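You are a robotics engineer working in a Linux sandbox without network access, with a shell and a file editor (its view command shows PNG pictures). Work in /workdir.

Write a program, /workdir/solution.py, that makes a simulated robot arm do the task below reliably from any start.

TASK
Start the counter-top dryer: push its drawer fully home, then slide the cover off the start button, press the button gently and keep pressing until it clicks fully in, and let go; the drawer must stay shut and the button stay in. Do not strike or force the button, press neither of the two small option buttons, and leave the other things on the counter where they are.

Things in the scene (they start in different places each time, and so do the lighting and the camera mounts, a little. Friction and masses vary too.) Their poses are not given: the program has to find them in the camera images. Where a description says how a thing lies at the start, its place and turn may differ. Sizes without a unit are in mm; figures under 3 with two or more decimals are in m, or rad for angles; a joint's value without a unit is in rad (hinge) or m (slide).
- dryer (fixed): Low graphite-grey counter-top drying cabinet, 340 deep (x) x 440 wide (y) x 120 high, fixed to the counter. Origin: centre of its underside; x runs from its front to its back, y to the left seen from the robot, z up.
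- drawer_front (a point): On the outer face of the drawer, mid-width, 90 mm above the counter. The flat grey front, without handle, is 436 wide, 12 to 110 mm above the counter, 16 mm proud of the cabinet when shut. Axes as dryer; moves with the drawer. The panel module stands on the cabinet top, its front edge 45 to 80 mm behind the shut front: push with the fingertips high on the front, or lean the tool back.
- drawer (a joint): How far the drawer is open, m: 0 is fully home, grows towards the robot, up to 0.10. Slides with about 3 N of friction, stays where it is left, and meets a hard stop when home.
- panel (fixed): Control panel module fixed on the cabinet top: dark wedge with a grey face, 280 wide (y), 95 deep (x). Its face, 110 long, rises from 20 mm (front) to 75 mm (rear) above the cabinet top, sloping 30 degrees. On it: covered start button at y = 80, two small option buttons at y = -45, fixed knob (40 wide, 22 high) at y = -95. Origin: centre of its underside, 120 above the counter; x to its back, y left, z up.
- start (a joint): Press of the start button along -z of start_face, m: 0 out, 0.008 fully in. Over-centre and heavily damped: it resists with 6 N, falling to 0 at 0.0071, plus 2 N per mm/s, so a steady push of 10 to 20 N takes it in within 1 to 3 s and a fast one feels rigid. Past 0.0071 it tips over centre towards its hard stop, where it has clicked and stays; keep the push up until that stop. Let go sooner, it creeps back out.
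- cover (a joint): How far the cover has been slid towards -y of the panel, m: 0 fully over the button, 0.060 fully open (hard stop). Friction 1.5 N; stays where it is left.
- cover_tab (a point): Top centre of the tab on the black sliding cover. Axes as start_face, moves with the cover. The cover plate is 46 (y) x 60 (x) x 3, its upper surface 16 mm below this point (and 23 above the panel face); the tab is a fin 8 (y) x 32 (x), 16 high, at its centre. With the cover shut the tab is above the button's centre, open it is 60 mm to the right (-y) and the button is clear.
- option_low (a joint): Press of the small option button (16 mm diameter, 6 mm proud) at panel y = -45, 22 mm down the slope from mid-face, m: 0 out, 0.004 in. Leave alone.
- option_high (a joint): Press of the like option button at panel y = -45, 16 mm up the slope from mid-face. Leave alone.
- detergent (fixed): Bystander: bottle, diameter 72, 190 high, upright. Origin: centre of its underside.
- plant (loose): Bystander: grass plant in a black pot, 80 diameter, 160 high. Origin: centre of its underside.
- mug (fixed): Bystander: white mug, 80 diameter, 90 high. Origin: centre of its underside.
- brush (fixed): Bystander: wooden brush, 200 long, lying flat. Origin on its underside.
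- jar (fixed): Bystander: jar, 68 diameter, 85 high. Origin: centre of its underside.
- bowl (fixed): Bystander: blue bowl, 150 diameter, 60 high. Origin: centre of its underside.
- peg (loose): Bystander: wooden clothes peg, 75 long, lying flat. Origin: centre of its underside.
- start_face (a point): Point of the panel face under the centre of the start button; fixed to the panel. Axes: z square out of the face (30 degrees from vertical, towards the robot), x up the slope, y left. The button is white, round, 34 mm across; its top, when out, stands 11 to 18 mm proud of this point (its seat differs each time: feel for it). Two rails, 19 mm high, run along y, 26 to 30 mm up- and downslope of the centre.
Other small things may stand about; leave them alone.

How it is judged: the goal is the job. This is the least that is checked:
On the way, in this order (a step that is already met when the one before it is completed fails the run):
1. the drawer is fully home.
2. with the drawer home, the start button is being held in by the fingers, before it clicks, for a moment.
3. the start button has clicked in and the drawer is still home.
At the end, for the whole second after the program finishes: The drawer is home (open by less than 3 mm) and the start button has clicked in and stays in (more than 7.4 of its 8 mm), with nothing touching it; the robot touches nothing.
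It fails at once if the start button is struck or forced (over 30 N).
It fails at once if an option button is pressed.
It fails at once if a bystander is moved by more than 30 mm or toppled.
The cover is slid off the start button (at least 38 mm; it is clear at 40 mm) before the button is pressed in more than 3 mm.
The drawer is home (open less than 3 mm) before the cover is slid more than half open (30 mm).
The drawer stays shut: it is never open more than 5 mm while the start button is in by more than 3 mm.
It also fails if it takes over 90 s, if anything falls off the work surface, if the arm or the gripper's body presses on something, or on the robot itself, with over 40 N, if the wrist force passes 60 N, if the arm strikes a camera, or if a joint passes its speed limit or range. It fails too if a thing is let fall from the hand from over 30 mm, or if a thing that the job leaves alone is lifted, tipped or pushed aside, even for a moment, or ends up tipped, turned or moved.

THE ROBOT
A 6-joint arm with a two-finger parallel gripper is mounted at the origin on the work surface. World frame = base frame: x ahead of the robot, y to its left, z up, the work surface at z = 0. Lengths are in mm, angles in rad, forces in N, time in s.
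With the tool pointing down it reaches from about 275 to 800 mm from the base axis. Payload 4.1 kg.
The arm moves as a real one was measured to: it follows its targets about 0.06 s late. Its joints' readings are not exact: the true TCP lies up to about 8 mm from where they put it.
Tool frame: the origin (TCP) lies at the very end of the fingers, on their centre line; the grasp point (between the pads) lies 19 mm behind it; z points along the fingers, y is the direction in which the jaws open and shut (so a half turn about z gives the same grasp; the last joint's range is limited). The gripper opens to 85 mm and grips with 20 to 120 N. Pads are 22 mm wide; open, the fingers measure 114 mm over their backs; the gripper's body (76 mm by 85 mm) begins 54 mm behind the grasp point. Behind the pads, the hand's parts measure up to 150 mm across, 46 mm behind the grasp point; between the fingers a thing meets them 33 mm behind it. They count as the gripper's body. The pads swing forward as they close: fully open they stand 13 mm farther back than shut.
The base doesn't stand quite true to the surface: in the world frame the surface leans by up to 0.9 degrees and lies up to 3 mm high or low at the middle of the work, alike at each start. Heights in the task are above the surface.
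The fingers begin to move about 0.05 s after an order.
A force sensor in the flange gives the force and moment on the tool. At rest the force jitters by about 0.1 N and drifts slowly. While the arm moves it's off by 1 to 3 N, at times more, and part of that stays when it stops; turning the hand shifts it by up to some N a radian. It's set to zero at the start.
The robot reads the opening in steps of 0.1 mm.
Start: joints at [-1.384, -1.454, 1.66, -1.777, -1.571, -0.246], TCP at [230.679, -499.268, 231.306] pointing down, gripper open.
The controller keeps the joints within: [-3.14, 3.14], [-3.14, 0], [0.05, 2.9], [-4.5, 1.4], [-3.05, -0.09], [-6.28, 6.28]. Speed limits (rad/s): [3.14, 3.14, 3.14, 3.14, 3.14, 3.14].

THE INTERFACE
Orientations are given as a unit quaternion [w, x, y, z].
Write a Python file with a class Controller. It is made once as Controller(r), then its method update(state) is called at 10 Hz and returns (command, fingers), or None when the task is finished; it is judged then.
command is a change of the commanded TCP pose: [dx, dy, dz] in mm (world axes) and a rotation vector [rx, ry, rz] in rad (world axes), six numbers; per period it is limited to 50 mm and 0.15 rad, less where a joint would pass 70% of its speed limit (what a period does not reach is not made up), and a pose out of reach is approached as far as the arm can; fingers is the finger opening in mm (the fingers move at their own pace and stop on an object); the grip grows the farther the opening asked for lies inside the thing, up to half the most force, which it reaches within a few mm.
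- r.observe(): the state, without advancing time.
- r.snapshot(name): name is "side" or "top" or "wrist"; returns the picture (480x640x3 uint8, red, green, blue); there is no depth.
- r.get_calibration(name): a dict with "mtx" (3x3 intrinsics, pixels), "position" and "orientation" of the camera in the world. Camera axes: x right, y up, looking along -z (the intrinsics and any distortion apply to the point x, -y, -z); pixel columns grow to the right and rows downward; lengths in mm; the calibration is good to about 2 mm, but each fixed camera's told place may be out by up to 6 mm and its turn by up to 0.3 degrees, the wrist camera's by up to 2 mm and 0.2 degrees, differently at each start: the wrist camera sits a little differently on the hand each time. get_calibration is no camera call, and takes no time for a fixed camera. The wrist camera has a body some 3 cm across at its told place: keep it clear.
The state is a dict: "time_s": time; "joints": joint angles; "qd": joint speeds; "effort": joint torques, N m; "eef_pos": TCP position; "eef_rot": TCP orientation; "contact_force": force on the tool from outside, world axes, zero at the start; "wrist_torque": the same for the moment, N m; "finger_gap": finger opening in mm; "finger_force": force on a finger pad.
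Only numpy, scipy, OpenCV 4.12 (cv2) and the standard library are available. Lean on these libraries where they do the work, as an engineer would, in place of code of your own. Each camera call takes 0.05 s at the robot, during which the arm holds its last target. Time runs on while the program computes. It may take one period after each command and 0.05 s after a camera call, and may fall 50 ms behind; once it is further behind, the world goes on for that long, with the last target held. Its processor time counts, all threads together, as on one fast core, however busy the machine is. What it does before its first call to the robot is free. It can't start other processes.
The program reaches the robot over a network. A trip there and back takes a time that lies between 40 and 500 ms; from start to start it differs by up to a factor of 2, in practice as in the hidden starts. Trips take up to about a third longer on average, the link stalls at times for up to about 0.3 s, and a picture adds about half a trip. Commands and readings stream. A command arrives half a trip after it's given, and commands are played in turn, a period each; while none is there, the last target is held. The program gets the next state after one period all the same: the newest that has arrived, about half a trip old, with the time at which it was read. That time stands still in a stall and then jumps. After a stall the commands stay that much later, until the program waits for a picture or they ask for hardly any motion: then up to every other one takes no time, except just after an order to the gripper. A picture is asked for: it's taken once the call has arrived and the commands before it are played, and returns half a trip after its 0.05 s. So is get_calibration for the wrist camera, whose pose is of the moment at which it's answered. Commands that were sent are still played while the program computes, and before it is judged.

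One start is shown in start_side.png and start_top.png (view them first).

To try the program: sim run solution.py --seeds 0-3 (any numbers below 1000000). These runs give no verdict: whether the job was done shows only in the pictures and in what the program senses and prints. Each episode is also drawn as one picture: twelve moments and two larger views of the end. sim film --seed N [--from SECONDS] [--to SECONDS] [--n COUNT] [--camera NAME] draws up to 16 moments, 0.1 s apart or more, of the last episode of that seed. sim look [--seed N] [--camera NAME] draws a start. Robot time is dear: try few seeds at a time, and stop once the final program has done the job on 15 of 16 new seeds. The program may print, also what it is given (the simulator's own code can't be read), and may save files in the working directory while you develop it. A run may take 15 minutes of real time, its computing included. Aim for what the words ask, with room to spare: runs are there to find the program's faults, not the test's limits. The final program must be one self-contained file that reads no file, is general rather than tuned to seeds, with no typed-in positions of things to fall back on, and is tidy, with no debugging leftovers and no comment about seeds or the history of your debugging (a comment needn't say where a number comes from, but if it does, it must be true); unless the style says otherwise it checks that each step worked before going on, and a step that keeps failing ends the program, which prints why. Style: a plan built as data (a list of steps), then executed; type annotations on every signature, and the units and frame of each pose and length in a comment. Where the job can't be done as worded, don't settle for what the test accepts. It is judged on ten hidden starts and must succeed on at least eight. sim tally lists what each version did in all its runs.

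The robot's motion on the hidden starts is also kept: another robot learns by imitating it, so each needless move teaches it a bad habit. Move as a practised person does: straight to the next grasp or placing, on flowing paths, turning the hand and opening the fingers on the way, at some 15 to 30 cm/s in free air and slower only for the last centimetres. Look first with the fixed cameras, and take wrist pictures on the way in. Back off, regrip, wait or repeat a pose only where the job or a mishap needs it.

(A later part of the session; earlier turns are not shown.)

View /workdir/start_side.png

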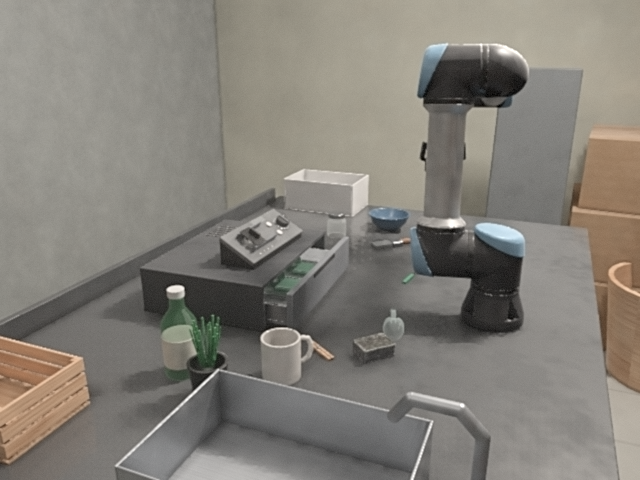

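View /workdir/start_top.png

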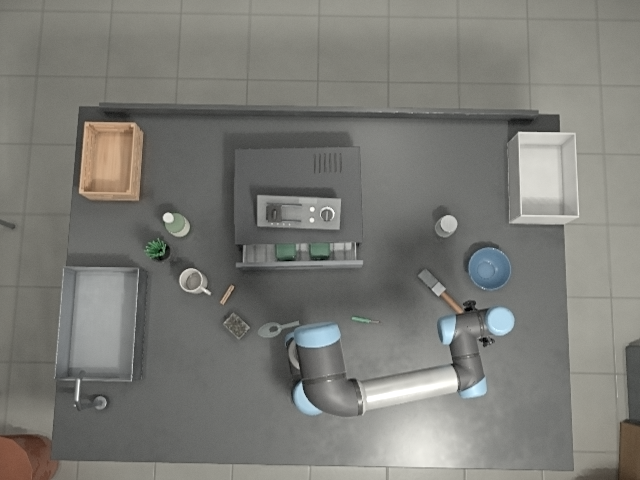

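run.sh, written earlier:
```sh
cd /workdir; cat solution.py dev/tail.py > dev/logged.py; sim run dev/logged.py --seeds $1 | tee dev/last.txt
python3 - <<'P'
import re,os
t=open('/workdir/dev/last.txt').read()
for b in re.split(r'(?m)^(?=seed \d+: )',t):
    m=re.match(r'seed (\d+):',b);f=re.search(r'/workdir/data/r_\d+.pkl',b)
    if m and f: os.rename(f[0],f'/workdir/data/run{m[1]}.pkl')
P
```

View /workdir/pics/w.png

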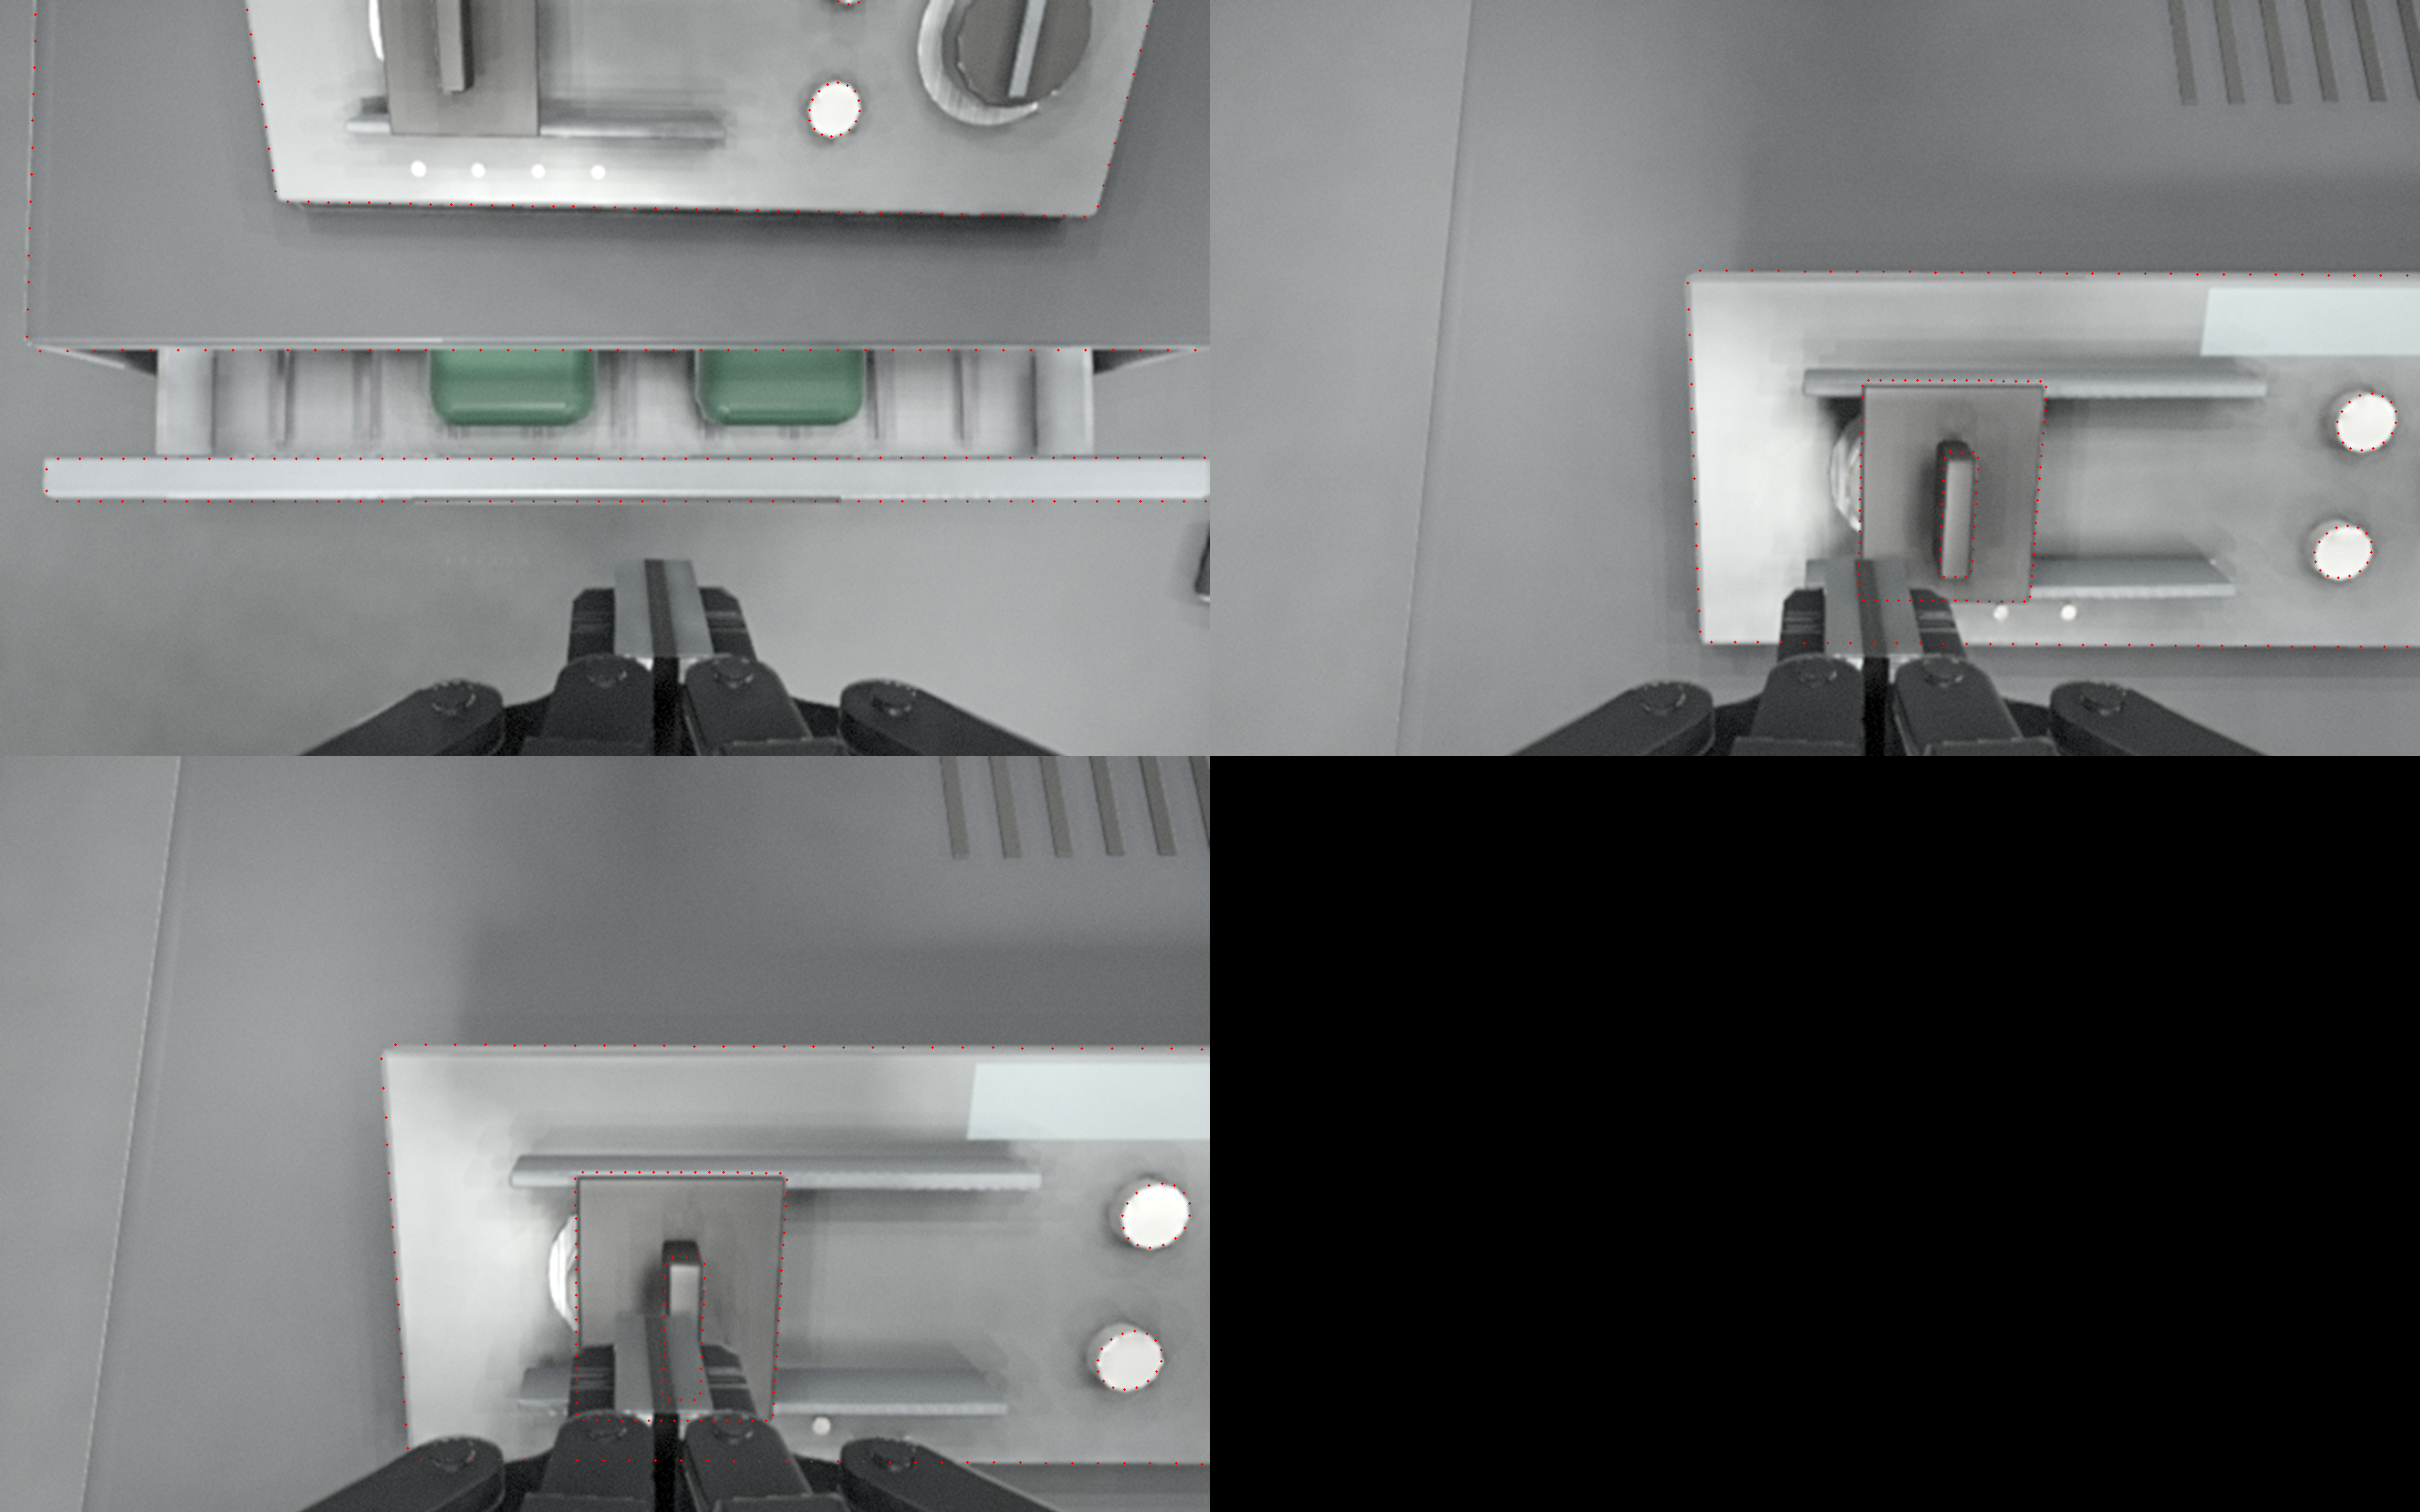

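```bash
cd /workdir; bash dev/run.sh 2-3
cat > dev/lg.py <<'E'
import pickle,sys,numpy as np
np.set_printoptions(precision=1,suppress=True,linewidth=200)
d=pickle.load(open(f'data/run{sys.argv[1]}.pkl','rb'));lp=None
for l in d['log']:
    if len(sys.argv)>2 and not any(a in l['step'] for a in sys.argv[2:]): continue
    v=0 if lp is None else np.linalg.norm(l['p']-lp)*10;lp=l['p'];pr=l['pr']
    print(l['step'][:14],'%.2f v=%.0f'%(l['st']['time_s'],v),l['p'],l['f'],'' if pr is None else 'cmd %.2f meas %.2f depth %.2f F %.1f'%(pr[0],(l['st']['eef_pos']-pr[4])@pr[3],pr[1],pr[2]))
E
python3 dev/lg.py 2
```

```text
seed 2: ran (27.94 s, 0.42 s of it while the program computed)
  peaks (forces smoothed over 0.04 s; joint_speed as a share of its limit): {'wrist_N': 28.6, 'joint_speed': 0.27}
  printed:
    Could not press the start button (try 1 of 1): the button's stop was not felt.
    Stopped: the dryer is not started.
    {'stop_error': 2.062331275803773, 'press_travel': None} {'dryer': [690.49, -115.1, -6.55, -0.38], 'panel': [630.64, -68.31, -7.72, -0.51], 'opening': 50.0, 'button_top': 11.0}
    /workdir/data/r_15146128323.pkl
seed 3: ran (27.17 s, 0.23 s of it while the program computed)
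  peaks (forces smoothed over 0.04 s; joint_speed as a share of its limit): {'wrist_N': 31.74, 'joint_speed': 0.29}
  printed:
    Could not press the start button (try 1 of 1): the button's stop was not felt.
    Stopped: the dryer is not started.
    {'stop_error': 0.3200018473181263, 'press_travel': None} {'dryer': [660.5, 48.41, -5.96, 0.1], 'panel': [580.97, 34.9, -4.07, -0.01], 'opening': 54.0, 'button_top': 11.0}
    /workdir/data/r_15143286910.pkl
seed 2 drawn, picture: /workdir/pics/film_23_2.png
seed 3 drawn, picture: /workdir/pics/film_23_3.png
2 run
reach over the 0.09 v=0 [ 231.4 -497.7  231.4] [ 0.   0.3 -0. ] 
reach over the 0.89 v=69 [ 234.3 -491.5  231.9] [0.  0.  0.2] 
reach over the 0.99 v=137 [ 240.1 -479.1  232.9] [ 0.1  0.1 -0.2] 
reach over the 1.09 v=205 [ 248.7 -460.5  234.4] [-0.2 -0.5  0.6] 
reach over the 1.19 v=253 [ 259.4 -437.6  236.2] [-0.6 -1.3  0.7] 
reach over the 1.29 v=267 [ 270.6 -413.5  238.1] [ 0.4 -1.6  0. ] 
reach over the 1.39 v=267 [ 281.9 -389.3  240.1] [ 0.1 -1.1 -1. ] 
reach over the 1.49 v=267 [ 293.1 -365.2  242. ] [ 0.9 -0.8 -0.7] 
reach over the 1.58 v=267 [ 304.3 -341.   243.9] [-0.2  0.5 -0. ] 
reach over the 1.69 v=267 [ 315.6 -316.9  245.8] [ 0.2 -0.6 -0.5] 
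reach over the 1.79 v=267 [ 326.8 -292.7  247.8] [-0.3 -0.4 -0.4] 
reach over the 1.88 v=267 [ 338.1 -268.5  249.7] [ 0.3 -0.   1.1] 
reach over the 1.99 v=267 [ 349.3 -244.4  251.6] [-1.1  0.8 -0.5] 
reach over the 2.09 v=267 [ 360.6 -220.2  253.5] [ 0.4  0.  -0.1] 
reach over the 2.19 v=267 [ 371.8 -196.1  255.5] [-0.2  1.2  0.6] 
reach over the 2.29 v=267 [ 383.1 -171.9  257.4] [ 1.1  0.5 -0.3] 
reach over the 2.39 v=267 [ 394.3 -147.8  259.3] [-0.4  0.5  0.2] 
reach over the 2.48 v=267 [ 405.6 -123.6  261.2] [0.  0.3 0.2] 
reach over the 2.59 v=267 [416.8 -99.4 263.2] [0.2 0.7 0.7] 
reach over the 2.69 v=267 [428.  -75.3 265.1] [-0.3  0.2 -0. ] 
reach over the 2.79 v=253 [438.7 -52.4 266.9] [ 0.   0.4 -1.3] 
reach over the 2.89 v=205 [447.4 -33.8 268.4] [-1.2  1.2 -0.4] 
reach over the 2.99 v=137 [453.1 -21.4 269.4] [ 0.7 -0.   0.7] 
reach over the 3.09 v=69 [456.  -15.2 269.9] [0.2 1.3 0.3] 
reach over the 3.19 v=17 [456.7 -13.7 270. ] [-0.5  0.6  0.3] 
push the drawe 3.62 v=16 [456.6 -13.7 268.4] [0. 0. 0.] 
push the drawe 3.78 v=65 [456.  -13.7 261.9] [-0.3  0.3  0.1] 
push the drawe 3.88 v=130 [454.8 -13.8 249. ] [-0.3  0.2  0.3] 
push the drawe 3.98 v=195 [452.9 -14.  229.7] [0.  0.7 0.1] 
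push the drawe 4.08 v=243 [450.6 -14.2 205.4] [0.4 0.2 0.2] 
push the drawe 4.18 v=260 [448.2 -14.4 179.5] [-1.7  1.1  1.1] 
push the drawe 4.28 v=260 [445.8 -14.6 153.7] [1.  1.6 0.5] 
push the drawe 4.38 v=247 [443.5 -14.8 129.1] [-0.5  0.7  0. ] 
push the drawe 4.48 v=204 [441.5 -15.  108.8] [-0.9  1.4  0.5] 
push the drawe 4.58 v=140 [442.4 -16.   94.8] [-0.2  0.9 -0. ] 
push the drawe 4.68 v=102 [448.1 -18.6  86.8] [-0.3  0.   1.1] 
push the drawe 4.78 v=100 [457.  -22.3  83.7] [ 0.4  1.  -0.3] 
push the drawe 4.88 v=86 [464.9 -25.4  83.5] [0.9 0.3 0.4] 
push the drawe 4.98 v=67 [471.2 -27.9  83.5] [-0.4  0.7 -1.6] 
push the drawe 5.08 v=67 [477.4 -30.4  83.5] [ 0.   0.9 -1.3] 
push the drawe 5.18 v=67 [483.7 -32.9  83.5] [-0.3  0.6 -1. ] 
push the drawe 5.28 v=67 [490.  -35.4  83.5] [-6.2  3.2  2.5] 
push the drawe 5.38 v=67 [496.2 -37.9  83.5] [-4.7  2.5  1.3] 
push the drawe 5.48 v=50 [500.8 -39.7  83.5] [-4.6  2.8  2.1] 
push the drawe 5.58 v=16 [502.4 -40.3  83.5] [-5.2  3.2  3.1] 
push the drawe 5.67 v=5 [502.8 -40.5  83.5] [-3.8  2.1  2.9] cmd 0.50 meas -10.25 depth -10.35 F 4.3
push the drawe 5.78 v=5 [503.3 -40.7  83.5] [-3.8  2.8  4.1] cmd 1.00 meas -3.89 depth -3.99 F 4.6
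push the drawe 5.88 v=2 [503.5 -40.8  83.5] [-2.9  1.9  3.2] cmd 1.24 meas -0.69 depth -0.77 F 3.4
push the drawe 5.98 v=2 [503.7 -40.8  83.5] [-3.4  2.5  3.2] cmd 1.43 meas 0.28 depth 0.19 F 4.1
push the drawe 6.08 v=5 [504.1 -41.   83.5] [-3.5  2.5  2.8] cmd 1.91 meas 0.76 depth 0.67 F 4.1
push the drawe 6.18 v=4 [504.5 -41.2  83.5] [-3.3  2.8  2.9] cmd 2.27 meas 1.12 depth 1.03 F 4.1
push the drawe 6.28 v=2 [504.7 -41.2  83.5] [-3.   2.5  2.8] cmd 2.49 meas 1.33 depth 1.25 F 3.7
push the drawe 6.38 v=3 [504.9 -41.3  83.5] [-3.   2.5  2.8] cmd 2.79 meas 1.64 depth 1.56 F 3.7
push the drawe 6.48 v=4 [505.4 -41.5  83.5] [-3.2  2.4  2.8] cmd 3.24 meas 2.09 depth 2.00 F 3.9
push the drawe 6.58 v=3 [505.6 -41.6  83.5] [-3.1  2.1  2.6] cmd 3.54 meas 2.39 depth 2.31 F 3.7
push the drawe 6.68 v=3 [505.9 -41.7  83.5] [-3.4  2.4  2.6] cmd 3.80 meas 2.65 depth 2.56 F 4.1
push the drawe 6.78 v=4 [506.2 -41.9  83.5] [-3.   2.   2.6] cmd 4.18 meas 3.03 depth 2.95 F 3.5
push the drawe 6.88 v=4 [506.6 -42.   83.5] [-2.8  2.4  3. ] cmd 4.56 meas 3.40 depth 3.32 F 3.4
push the drawe 6.98 v=3 [506.8 -42.1  83.5] [-3.   2.4  3.1] cmd 4.83 meas 3.68 depth 3.60 F 3.6
push the drawe 7.08 v=3 [507.1 -42.2  83.5] [-3.4  2.5  3.1] cmd 5.15 meas 4.00 depth 3.91 F 4.1
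push the drawe 7.17 v=4 [507.5 -42.3  83.5] [-3.1  2.7  3.1] cmd 5.50 meas 4.35 depth 4.26 F 3.9
push the drawe 7.28 v=4 [507.8 -42.5  83.5] [-3.8  2.4  3.3] cmd 5.85 meas 4.71 depth 4.61 F 4.4
push the drawe 7.38 v=3 [508.1 -42.6  83.5] [-3.3  2.7  3.1] cmd 6.15 meas 5.00 depth 4.91 F 4.1
push the drawe 7.48 v=3 [508.4 -42.7  83.5] [-3.6  2.8  2.9] cmd 6.48 meas 5.34 depth 5.24 F 4.4
push the drawe 7.58 v=4 [508.7 -42.8  83.5] [-3.4  2.7  3.2] cmd 6.84 meas 5.69 depth 5.60 F 4.1
push the drawe 7.68 v=3 [509.  -43.   83.5] [-3.5  2.1  3. ] cmd 7.16 meas 6.01 depth 5.92 F 4.0
push the drawe 7.78 v=3 [509.3 -43.1  83.5] [-3.8  2.5  2.9] cmd 7.47 meas 6.33 depth 6.23 F 4.4
push the drawe 7.88 v=3 [509.6 -43.2  83.5] [-3.6  2.3  2.8] cmd 7.81 meas 6.66 depth 6.57 F 4.2
push the drawe 7.98 v=4 [509.9 -43.3  83.5] [-3.3  2.3  3. ] cmd 8.18 meas 7.03 depth 6.94 F 3.9
push the drawe 8.08 v=3 [510.2 -43.4  83.5] [-3.4  2.7  3.4] cmd 8.49 meas 7.34 depth 7.25 F 4.1
push the drawe 8.18 v=3 [510.5 -43.6  83.5] [-3.2  2.1  3.3] cmd 8.82 meas 7.67 depth 7.58 F 3.8
push the drawe 8.28 v=3 [510.9 -43.7  83.5] [-3.3  2.5  3.2] cmd 9.17 meas 8.02 depth 7.93 F 4.0
push the drawe 8.38 v=1 [511.  -43.7  83.5] [-8.3  4.1  6.4] cmd 9.26 meas 8.23 depth 8.02 F 9.3
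reach over the 8.48 v=16 [509.6 -43.2  84.3] [-13.7   5.5  10.6] 
reach over the 8.58 v=66 [504.4 -41.1  87.6] [-20.    7.3  14.5] 
reach over the 8.68 v=122 [495.5 -37.6  95.1] [-22.8   7.9  16.7] 
reach over the 8.78 v=141 [488.9 -35.  107.3] [-4.   1.9 -0.1] 
reach over the 8.88 v=172 [487.5 -34.4 124.5] [ 0.2  0.8 -0.7] 
reach over the 8.97 v=227 [488.1 -34.1 147.1] [ 0.6  0.5 -0.4] 
reach over the 9.08 v=234 [492.9 -31.8 169.9] [ 0.2  0.6 -1. ] 
reach over the 9.18 v=212 [502.4 -27.3 188.3] [ 0.4  1.  -1.6] 
reach over the 9.28 v=210 [516.5 -20.5 202.4] [ 0.3 -0.  -0.8] 
reach over the 9.38 v=235 [535.8 -11.3 212.3] [-0.9  0.5 -0.3] 
reach over the 9.48 v=263 [558.9  -0.2 218. ] [-0.8  1.  -0.7] 
reach over the 9.58 v=261 [582.1  10.8 222.8] [ 0.7  0.3 -0.9] 
reach over the 9.68 v=245 [603.8  21.2 227.2] [ 0.6 -0.2 -0.7] 
reach over the 9.78 v=196 [621.1  29.5 230.7] [-0.7 -0.5 -0.3] 
reach over the 9.88 v=131 [632.7  35.1 233.1] [-0.4  0.5 -0.8] 
reach over the 9.97 v=65 [638.5  37.9 234.3] [ 0.3 -0.6  0.8] 
reach over the 10.08 v=16 [640.   38.6 234.6] [-0.4  0.5 -0. ] 
slide the cove 10.52 v=16 [640.7  38.2 233.2] [0. 0. 0.] 
slide the cove 10.62 v=64 [643.7  36.6 227.7] [-0.1 -0.1  0.3] 
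slide the cove 10.72 v=119 [649.4  33.8 217.6] [0.  0.2 0. ] 
slide the cove 10.82 v=141 [656.   30.5 205.6] [-0.  -0.4  0.4] 
slide the cove 10.92 v=119 [661.6  27.6 195.4] [-0.  -0.1  1.1] 
slide the cove 11.02 v=68 [663.1  23.6 190.1] [-0.4  0.2  1.1] 
slide the cove 11.12 v=65 [660.5  17.7 189. ] [-1.1  0.9  1. ] 
slide the cove 11.22 v=68 [657.2  11.8 189. ] [0.2 0.7 1.4] 
slide the cove 11.32 v=67 [653.8   6.  189. ] [-0.3 -0.2  0.8] 
slide the cove 11.42 v=67 [650.5   0.1 189. ] [0.8 0.7 0.9] 
slide the cove 11.52 v=67 [647.2  -5.7 189. ] [ 1.   2.4 -0.1] 
slide the cove 11.62 v=67 [643.9 -11.5 189. ] [ 1.3  2.6 -0.4] 
slide the cove 11.72 v=67 [640.6 -17.4 189. ] [2.  2.2 0.4] 
slide the cove 11.82 v=67 [637.3 -23.2 189. ] [1.8 1.5 0.5] 
slide the cove 11.92 v=50 [634.9 -27.5 189. ] [1.8 1.7 0.5] 
slide the cove 12.02 v=16 [634.1 -28.9 189. ] [ 1.9  1.5 -0.3] 
slide the cove 12.12 v=12 [634.6 -27.8 189.1] [ 2.1  1.8 -1. ] 
slide the cove 12.22 v=49 [636.8 -23.5 189.5] [2.6 1.1 0.4] 
slide the cove 12.32 v=96 [641.1 -15.  190.3] [2.  1.  0.5] 
slide the cove 12.42 v=118 [646.4  -4.5 191.2] [0.6 0.1 0.5] 
slide the cove 12.52 v=96 [650.8   4.  192. ] [ 0.8 -0.7 -0.1] 
slide the cove 12.62 v=49 [653.    8.4 192.4] [-0.  -0.8  0.8] 
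slide the cove 12.72 v=12 [653.5   9.5 192.5] [ 0.7 -0.3  0.8] 
press the star 13.14 v=14 [654.1   9.2 191.3] [0. 0. 0.] 
press the star 13.25 v=40 [655.9   8.4 187.7] [-0.4  0.1  0.4] 
press the star 13.35 v=53 [658.2   7.4 183.1] [-0.3 -0.2 -0.2] 
press the star 13.45 v=53 [660.5   6.4 178.4] [-0.9 -0.2  0.2] 
press the star 13.55 v=40 [662.2   5.6 174.8] [-0.7  0.3  0.2] 
press the star 13.65 v=14 [662.8   5.4 173.6] [0.6 0.4 0.7] 
press the star 13.75 v=0 [662.8   5.4 173.6] [-0.1  0.2  0.1] cmd 0.00 meas -7.72 depth -7.72 F 0.1
press the star 13.85 v=4 [663.    5.3 173.3] [ 0.1 -0.6  0.2] cmd 0.40 meas -3.15 depth -3.15 F -0.0
press the star 13.95 v=4 [663.1   5.2 172.9] [-0.1  0.3  0.1] cmd 0.80 meas -0.48 depth -0.48 F 0.2
press the star 14.05 v=4 [663.3   5.1 172.6] [-3.5  1.1  2.4] cmd 1.20 meas -0.03 depth -0.04 F 3.8
press the star 14.15 v=4 [663.5   5.  172.3] [-7.5  2.   5. ] cmd 1.60 meas 0.04 depth 0.03 F 8.1
press the star 14.25 v=4 [663.7   4.9 171.9] [-10.    2.5   6.8] cmd 2.00 meas 0.26 depth 0.25 F 10.9
press the star 14.35 v=4 [663.8   4.8 171.6] [-11.7   2.7   7.7] cmd 2.40 meas 0.57 depth 0.56 F 12.5
press the star 14.45 v=4 [664.    4.7 171.2] [-12.    3.    8.2] cmd 2.80 meas 0.93 depth 0.92 F 13.1
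press the star 14.55 v=4 [664.2   4.6 170.9] [-12.6   3.    8.2] cmd 3.20 meas 1.31 depth 1.30 F 13.3
press the star 14.65 v=4 [664.4   4.5 170.5] [-12.1   2.9   8.7] cmd 3.60 meas 1.70 depth 1.69 F 13.6
press the star 14.75 v=4 [664.5   4.4 170.2] [-11.9   2.7   8.4] cmd 4.00 meas 2.11 depth 2.10 F 13.1
press the star 14.85 v=4 [664.7   4.3 169.8] [-12.3   2.7   8.1] cmd 4.40 meas 2.50 depth 2.49 F 13.1
press the star 14.95 v=4 [664.9   4.2 169.5] [-12.1   2.8   8.2] cmd 4.80 meas 2.91 depth 2.89 F 13.0
press the star 15.05 v=4 [665.1   4.1 169.1] [-11.8   2.9   8.1] cmd 5.20 meas 3.33 depth 3.31 F 12.9
press the star 15.15 v=4 [665.2   4.  168.8] [-12.    2.8   8.2] cmd 5.60 meas 3.74 depth 3.73 F 13.0
press the star 15.25 v=4 [665.4   3.9 168.4] [-11.5   2.6   7.5] cmd 6.00 meas 4.16 depth 4.15 F 12.2
press the star 15.35 v=4 [665.6   3.8 168.1] [-11.3   2.7   7.3] cmd 6.40 meas 4.57 depth 4.56 F 11.9
press the star 15.45 v=4 [665.8   3.7 167.8] [-10.3   2.2   7.8] cmd 6.80 meas 4.98 depth 4.97 F 11.8
press the star 15.55 v=4 [665.9   3.6 167.4] [-10.1   2.5   7.6] cmd 7.20 meas 5.40 depth 5.39 F 11.6
press the star 15.64 v=4 [666.1   3.5 167.1] [-9.9  2.2  7.3] cmd 7.56 meas 5.78 depth 5.77 F 11.2
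press the star 15.75 v=0 [666.1   3.5 167.1] [-9.7  2.1  6.7] cmd 7.56 meas 6.23 depth 6.22 F 10.5
press the star 15.85 v=0 [666.1   3.5 167.1] [-9.3  2.2  6.5] cmd 7.56 meas 6.66 depth 6.65 F 10.2
press the star 15.95 v=0 [666.1   3.5 167.1] [-8.2  1.8  5.9] cmd 7.56 meas 7.06 depth 7.05 F 9.2
press the star 16.05 v=1 [666.1   3.5 167. ] [-4.6  1.   3.5] cmd 7.64 meas 7.34 depth 7.34 F 5.3
press the star 16.15 v=1 [666.2   3.5 166.9] [-2.4  0.5  2. ] cmd 7.76 meas 7.46 depth 7.46 F 2.9
press the star 16.25 v=1 [666.2   3.5 166.9] [-0.8  0.5  1.2] cmd 7.82 meas 7.52 depth 7.52 F 1.5
press the star 16.35 v=1 [666.2   3.5 166.8] [-0.5  0.6  1.4] cmd 7.88 meas 7.58 depth 7.58 F 1.5
press the star 16.45 v=1 [666.3   3.4 166.7] [-1.2  0.6  1.5] cmd 7.98 meas 7.68 depth 7.68 F 2.0
press the star 16.55 v=1 [666.3   3.4 166.7] [-0.6  0.5  1.4] cmd 8.06 meas 7.76 depth 7.76 F 1.6
press the star 16.65 v=1 [666.3   3.4 166.6] [-0.8  0.5  1.3] cmd 8.13 meas 7.83 depth 7.83 F 1.6
press the star 16.75 v=1 [666.4   3.4 166.5] [-0.8  0.4  1.3] cmd 8.21 meas 7.91 depth 7.91 F 1.5
press the star 16.85 v=0 [666.4   3.4 166.5] [-2.1  0.6  2.3] cmd 8.26 meas 7.96 depth 7.96 F 3.1
press the star 16.94 v=0 [666.4   3.4 166.5] [-3.2  1.   3. ] cmd 8.28 meas 7.98 depth 7.98 F 4.3
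press the star 17.05 v=0 [666.4   3.4 166.5] [-4.7  1.1  3.8] cmd 8.30 meas 8.00 depth 8.00 F 5.6
press the star 17.15 v=0 [666.4   3.3 166.4] [-5.4  1.6  4.4] cmd 8.32 meas 8.02 depth 8.02 F 6.5
press the star 17.25 v=0 [666.4   3.3 166.4] [-5.7  1.5  4.5] cmd 8.32 meas 8.02 depth 8.01 F 6.8
press the star 17.35 v=0 [666.4   3.3 166.4] [-5.9  1.6  4.9] cmd 8.32 meas 8.03 depth 8.02 F 7.2
press the star 17.45 v=0 [666.4   3.3 166.4] [-6.4  1.6  5. ] cmd 8.32 meas 8.02 depth 8.02 F 7.5
press the star 17.54 v=0 [666.4   3.3 166.4] [-6.4  1.5  5. ] cmd 8.33 meas 8.04 depth 8.03 F 7.5
press the star 17.65 v=0 [666.4   3.3 166.4] [-6.3  1.4  5. ] cmd 8.33 meas 8.03 depth 8.03 F 7.4
press the star 17.75 v=0 [666.4   3.3 166.4] [-6.6  1.7  4.9] cmd 8.33 meas 8.03 depth 8.03 F 7.5
press the star 17.85 v=0 [666.4   3.3 166.4] [-6.5  1.4  5. ] cmd 8.35 meas 8.05 depth 8.05 F 7.5
press the star 17.95 v=0 [666.4   3.3 166.4] [-6.9  1.5  5.1] cmd 8.35 meas 8.03 depth 8.02 F 7.8
press the star 18.05 v=0 [666.4   3.3 166.4] [-6.6  1.7  5.1] cmd 8.35 meas 8.03 depth 8.02 F 7.7
press the star 18.15 v=0 [666.4   3.3 166.4] [-7.   1.7  5. ] cmd 8.35 meas 8.03 depth 8.03 F 7.8
press the star 18.25 v=0 [666.4   3.3 166.4] [-6.9  1.7  5.5] cmd 8.35 meas 8.04 depth 8.03 F 8.2
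press the star 18.35 v=0 [666.4   3.3 166.4] [-6.8  1.6  5.2] cmd 8.35 meas 8.04 depth 8.03 F 7.9
press the star 18.45 v=0 [666.4   3.3 166.4] [-6.8  1.7  5.3] cmd 8.35 meas 8.04 depth 8.03 F 8.0
press the star 18.54 v=0 [666.4   3.3 166.4] [-7.   1.5  5.5] cmd 8.35 meas 8.04 depth 8.03 F 8.2
press the star 18.65 v=0 [666.4   3.3 166.4] [-6.8  1.9  5.4] cmd 8.35 meas 8.04 depth 8.03 F 8.1
press the star 18.75 v=0 [666.4   3.3 166.4] [-6.9  1.5  5.3] cmd 8.35 meas 8.04 depth 8.03 F 7.9
press the star 18.85 v=0 [666.4   3.3 166.4] [-6.8  1.6  5.3] cmd 8.35 meas 8.04 depth 8.04 F 7.9
press the star 18.95 v=0 [666.4   3.3 166.4] [-6.8  1.9  5.2] cmd 8.35 meas 8.04 depth 8.03 F 8.0
press the star 18.97 v=0 [666.4   3.3 166.4] [-6.8  2.   5.3] cmd 8.35 meas 8.03 depth 8.03 F 8.0
press the star 19.15 v=0 [666.4   3.3 166.4] [-7.   1.7  5.4] cmd 8.35 meas 8.04 depth 8.03 F 8.2
press the star 19.25 v=0 [666.4   3.3 166.4] [-7.   1.8  5.3] cmd 8.35 meas 8.03 depth 8.02 F 8.1
press the star 19.35 v=0 [666.4   3.3 166.4] [-6.9  1.6  5.3] cmd 8.35 meas 8.04 depth 8.03 F 8.0
press the star 19.45 v=0 [666.4   3.3 166.4] [-6.7  1.8  5.5] cmd 8.35 meas 8.04 depth 8.03 F 8.1
press the star 19.55 v=0 [666.4   3.3 166.4] [-7.   1.8  5.4] cmd 8.35 meas 8.04 depth 8.03 F 8.1
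press the star 19.65 v=0 [666.4   3.3 166.4] [-6.8  1.8  5.1] cmd 8.35 meas 8.04 depth 8.03 F 7.9
press the star 19.75 v=0 [666.4   3.3 166.4] [-7.   1.7  5.3] cmd 8.35 meas 8.03 depth 8.03 F 8.0
press the star 19.85 v=0 [666.4   3.3 166.4] [-6.9  1.6  5.2] cmd 8.35 meas 8.04 depth 8.03 F 8.0
press the star 19.95 v=0 [666.4   3.3 166.4] [-6.7  1.7  5.2] cmd 8.35 meas 8.03 depth 8.02 F 7.9
press the star 20.05 v=0 [666.4   3.3 166.4] [-6.9  1.6  5.4] cmd 8.35 meas 8.04 depth 8.03 F 8.1
press the star 20.15 v=0 [666.4   3.3 166.4] [-6.8  1.8  5.1] cmd 8.35 meas 8.05 depth 8.04 F 7.8
press the star 20.25 v=0 [666.4   3.3 166.4] [-6.8  1.8  5.5] cmd 8.35 meas 8.04 depth 8.03 F 8.2
press the star 20.34 v=0 [666.4   3.3 166.4] [-7.   1.5  5.2] cmd 8.35 meas 8.04 depth 8.03 F 7.9
press the star 20.45 v=0 [666.4   3.3 166.4] [-7.   1.8  5.2] cmd 8.35 meas 8.04 depth 8.03 F 8.0
press the star 20.55 v=0 [666.4   3.3 166.4] [-7.   1.6  5.2] cmd 8.35 meas 8.04 depth 8.03 F 7.9
press the star 20.65 v=0 [666.4   3.3 166.4] [-7.   1.6  5.2] cmd 8.35 meas 8.05 depth 8.04 F 7.9
press the star 20.75 v=0 [666.4   3.3 166.4] [-7.   1.9  5.1] cmd 8.35 meas 8.03 depth 8.02 F 8.0
press the star 20.85 v=0 [666.4   3.3 166.4] [-6.9  1.8  5.2] cmd 8.35 meas 8.04 depth 8.03 F 8.0
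press the star 20.95 v=0 [666.4   3.3 166.4] [-6.8  1.7  5.2] cmd 8.35 meas 8.04 depth 8.03 F 7.9
press the star 21.05 v=0 [666.4   3.3 166.4] [-6.9  1.9  5.4] cmd 8.35 meas 8.04 depth 8.04 F 8.1
press the star 21.15 v=0 [666.4   3.3 166.4] [-7.   1.7  5.1] cmd 8.35 meas 8.04 depth 8.04 F 7.8
press the star 21.25 v=0 [666.4   3.3 166.4] [-6.8  1.7  5.2] cmd 8.35 meas 8.04 depth 8.03 F 7.9
press the star 21.35 v=0 [666.4   3.3 166.4] [-6.9  1.8  5.3] cmd 8.35 meas 8.04 depth 8.03 F 8.0
press the star 21.45 v=0 [666.4   3.3 166.4] [-7.1  1.6  5.3] cmd 8.35 meas 8.04 depth 8.03 F 8.0
press the star 21.55 v=0 [666.4   3.3 166.4] [-6.9  1.8  5.3] cmd 8.35 meas 8.03 depth 8.02 F 8.0
press the star 21.65 v=0 [666.4   3.3 166.4] [-7.1  1.6  5.2] cmd 8.35 meas 8.04 depth 8.03 F 8.0
press the star 21.75 v=0 [666.4   3.3 166.4] [-7.1  1.9  5.1] cmd 8.35 meas 8.03 depth 8.02 F 8.0
press the star 21.85 v=0 [666.4   3.3 166.4] [-7.   1.7  5.4] cmd 8.35 meas 8.04 depth 8.03 F 8.1
press the star 21.95 v=0 [666.4   3.3 166.4] [-6.8  1.9  5.1] cmd 8.35 meas 8.04 depth 8.03 F 7.9
press the star 22.04 v=0 [666.4   3.3 166.4] [-6.9  1.8  4.9] cmd 8.35 meas 8.04 depth 8.03 F 7.7
press the star 22.15 v=0 [666.4   3.3 166.4] [-6.9  1.8  5.2] cmd 8.35 meas 8.04 depth 8.03 F 8.0
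press the star 22.24 v=0 [666.4   3.3 166.4] [-6.7  1.7  5.2] cmd 8.35 meas 8.04 depth 8.04 F 7.8
press the star 22.35 v=0 [666.4   3.3 166.4] [-7.   1.7  5.2] cmd 8.35 meas 8.04 depth 8.03 F 8.0
press the star 22.45 v=0 [666.4   3.3 166.4] [-6.9  2.   5.3] cmd 8.35 meas 8.04 depth 8.03 F 8.1
press the star 22.55 v=0 [666.4   3.3 166.4] [-6.8  1.6  5. ] cmd 8.35 meas 8.04 depth 8.04 F 7.7
press the star 22.65 v=0 [666.4   3.3 166.4] [-7.   1.7  5.2] cmd 8.35 meas 8.04 depth 8.03 F 8.0
press the star 22.75 v=0 [666.4   3.3 166.4] [-6.8  1.8  5.2] cmd 8.35 meas 8.04 depth 8.03 F 7.9
press the star 22.85 v=0 [666.4   3.3 166.4] [-6.8  1.6  5.2] cmd 8.35 meas 8.03 depth 8.02 F 7.9
press the star 22.95 v=0 [666.4   3.3 166.4] [-6.7  2.   5.3] cmd 8.35 meas 8.04 depth 8.03 F 8.0
press the star 23.05 v=0 [666.4   3.3 166.4] [-7.1  1.8  5.4] cmd 8.35 meas 8.03 depth 8.02 F 8.2
press the star 23.15 v=0 [666.4   3.3 166.4] [-7.   1.6  5.4] cmd 8.35 meas 8.04 depth 8.03 F 8.1
press the star 23.24 v=0 [666.4   3.3 166.4] [-7.1  1.8  5.2] cmd 8.35 meas 8.03 depth 8.02 F 8.1
press the star 23.35 v=0 [666.4   3.3 166.4] [-6.9  1.7  5.3] cmd 8.35 meas 8.04 depth 8.03 F 8.0
press the star 23.45 v=0 [666.4   3.3 166.4] [-7.   1.7  5.2] cmd 8.35 meas 8.03 depth 8.03 F 8.0
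press the star 23.54 v=0 [666.4   3.3 166.4] [-7.   1.6  5.3] cmd 8.35 meas 8.04 depth 8.03 F 8.1
press the star 23.65 v=0 [666.4   3.3 166.4] [-6.8  1.9  5.4] cmd 8.35 meas 8.04 depth 8.03 F 8.1
press the star 23.75 v=0 [666.4   3.3 166.4] [-6.8  1.6  5.6] cmd 8.35 meas 8.05 depth 8.04 F 8.2
press the star 23.84 v=0 [666.4   3.3 166.4] [-7.   1.6  5.4] cmd 8.35 meas 8.05 depth 8.04 F 8.1
press the star 23.95 v=0 [666.4   3.3 166.4] [-7.1  1.8  5.5] cmd 8.35 meas 8.04 depth 8.03 F 8.2
press the star 24.05 v=0 [666.4   3.3 166.4] [-6.9  1.6  5.4] cmd 8.35 meas 8.04 depth 8.03 F 8.1
press the star 24.15 v=0 [666.4   3.3 166.4] [-7.   1.7  5.3] cmd 8.35 meas 8.05 depth 8.04 F 8.1
press the star 24.24 v=0 [666.4   3.3 166.4] [-7.   1.8  5.3] cmd 8.35 meas 8.04 depth 8.03 F 8.1
press the star 24.34 v=0 [666.4   3.3 166.4] [-7.   1.6  5.4] cmd 8.35 meas 8.04 depth 8.03 F 8.2
press the star 24.45 v=0 [666.4   3.3 166.4] [-6.9  1.6  5.5] cmd 8.35 meas 8.04 depth 8.03 F 8.2
press the star 24.55 v=0 [666.4   3.3 166.4] [-6.8  1.8  5.3] cmd 8.35 meas 8.03 depth 8.02 F 8.0
press the star 24.65 v=0 [666.4   3.3 166.4] [-7.   1.5  5.4] cmd 8.35 meas 8.04 depth 8.03 F 8.1
press the star 24.75 v=0 [666.4   3.3 166.4] [-7.1  1.7  5.4] cmd 8.35 meas 8.05 depth 8.04 F 8.2
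press the star 24.85 v=0 [666.4   3.3 166.4] [-7.1  1.6  5.4] cmd 8.35 meas 8.04 depth 8.03 F 8.2
press the star 24.94 v=0 [666.4   3.3 166.4] [-6.8  1.7  5.3] cmd 8.35 meas 8.03 depth 8.02 F 8.0
press the star 25.05 v=0 [666.4   3.3 166.4] [-7.   1.5  5.4] cmd 8.35 meas 8.04 depth 8.03 F 8.0
press the star 25.15 v=0 [666.4   3.3 166.4] [-7.   1.8  5.2] cmd 8.35 meas 8.04 depth 8.03 F 8.0
press the star 25.25 v=0 [666.4   3.3 166.4] [-7.1  1.6  5.2] cmd 8.35 meas 8.04 depth 8.03 F 8.0
press the star 25.35 v=0 [666.4   3.3 166.4] [-7.1  1.6  5.2] cmd 8.35 meas 8.04 depth 8.03 F 8.0
press the star 25.45 v=0 [666.4   3.3 166.4] [-7.   1.7  5.2] cmd 8.35 meas 8.04 depth 8.03 F 8.0
press the star 25.55 v=0 [666.4   3.3 166.4] [-7.3  1.5  5.3] cmd 8.35 meas 8.04 depth 8.03 F 8.1
press the star 25.65 v=0 [666.4   3.3 166.4] [-7.1  1.7  5.3] cmd 8.35 meas 8.04 depth 8.03 F 8.1
press the star 25.75 v=15 [665.8   3.7 167.8] [-7.3  1.6  5.5] 
press the star 25.85 v=62 [663.1   5.2 173.1] [-7.   1.7  5.5] 
press the star 25.95 v=115 [658.    8.  183.1] [-6.9  1.8  5.1] 
press the star 26.05 v=138 [652.   11.4 195.1] [-0.   0.4  0.6] 
press the star 26.15 v=115 [647.   14.3 205.1] [-0.4 -0.1 -0.3] 
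press the star 26.25 v=62 [644.3  15.8 210.4] [-0.9 -0.6 -0.3] 
press the star 26.35 v=15 [643.6  16.1 211.7] [ 0.3  0.4 -0.1]
```

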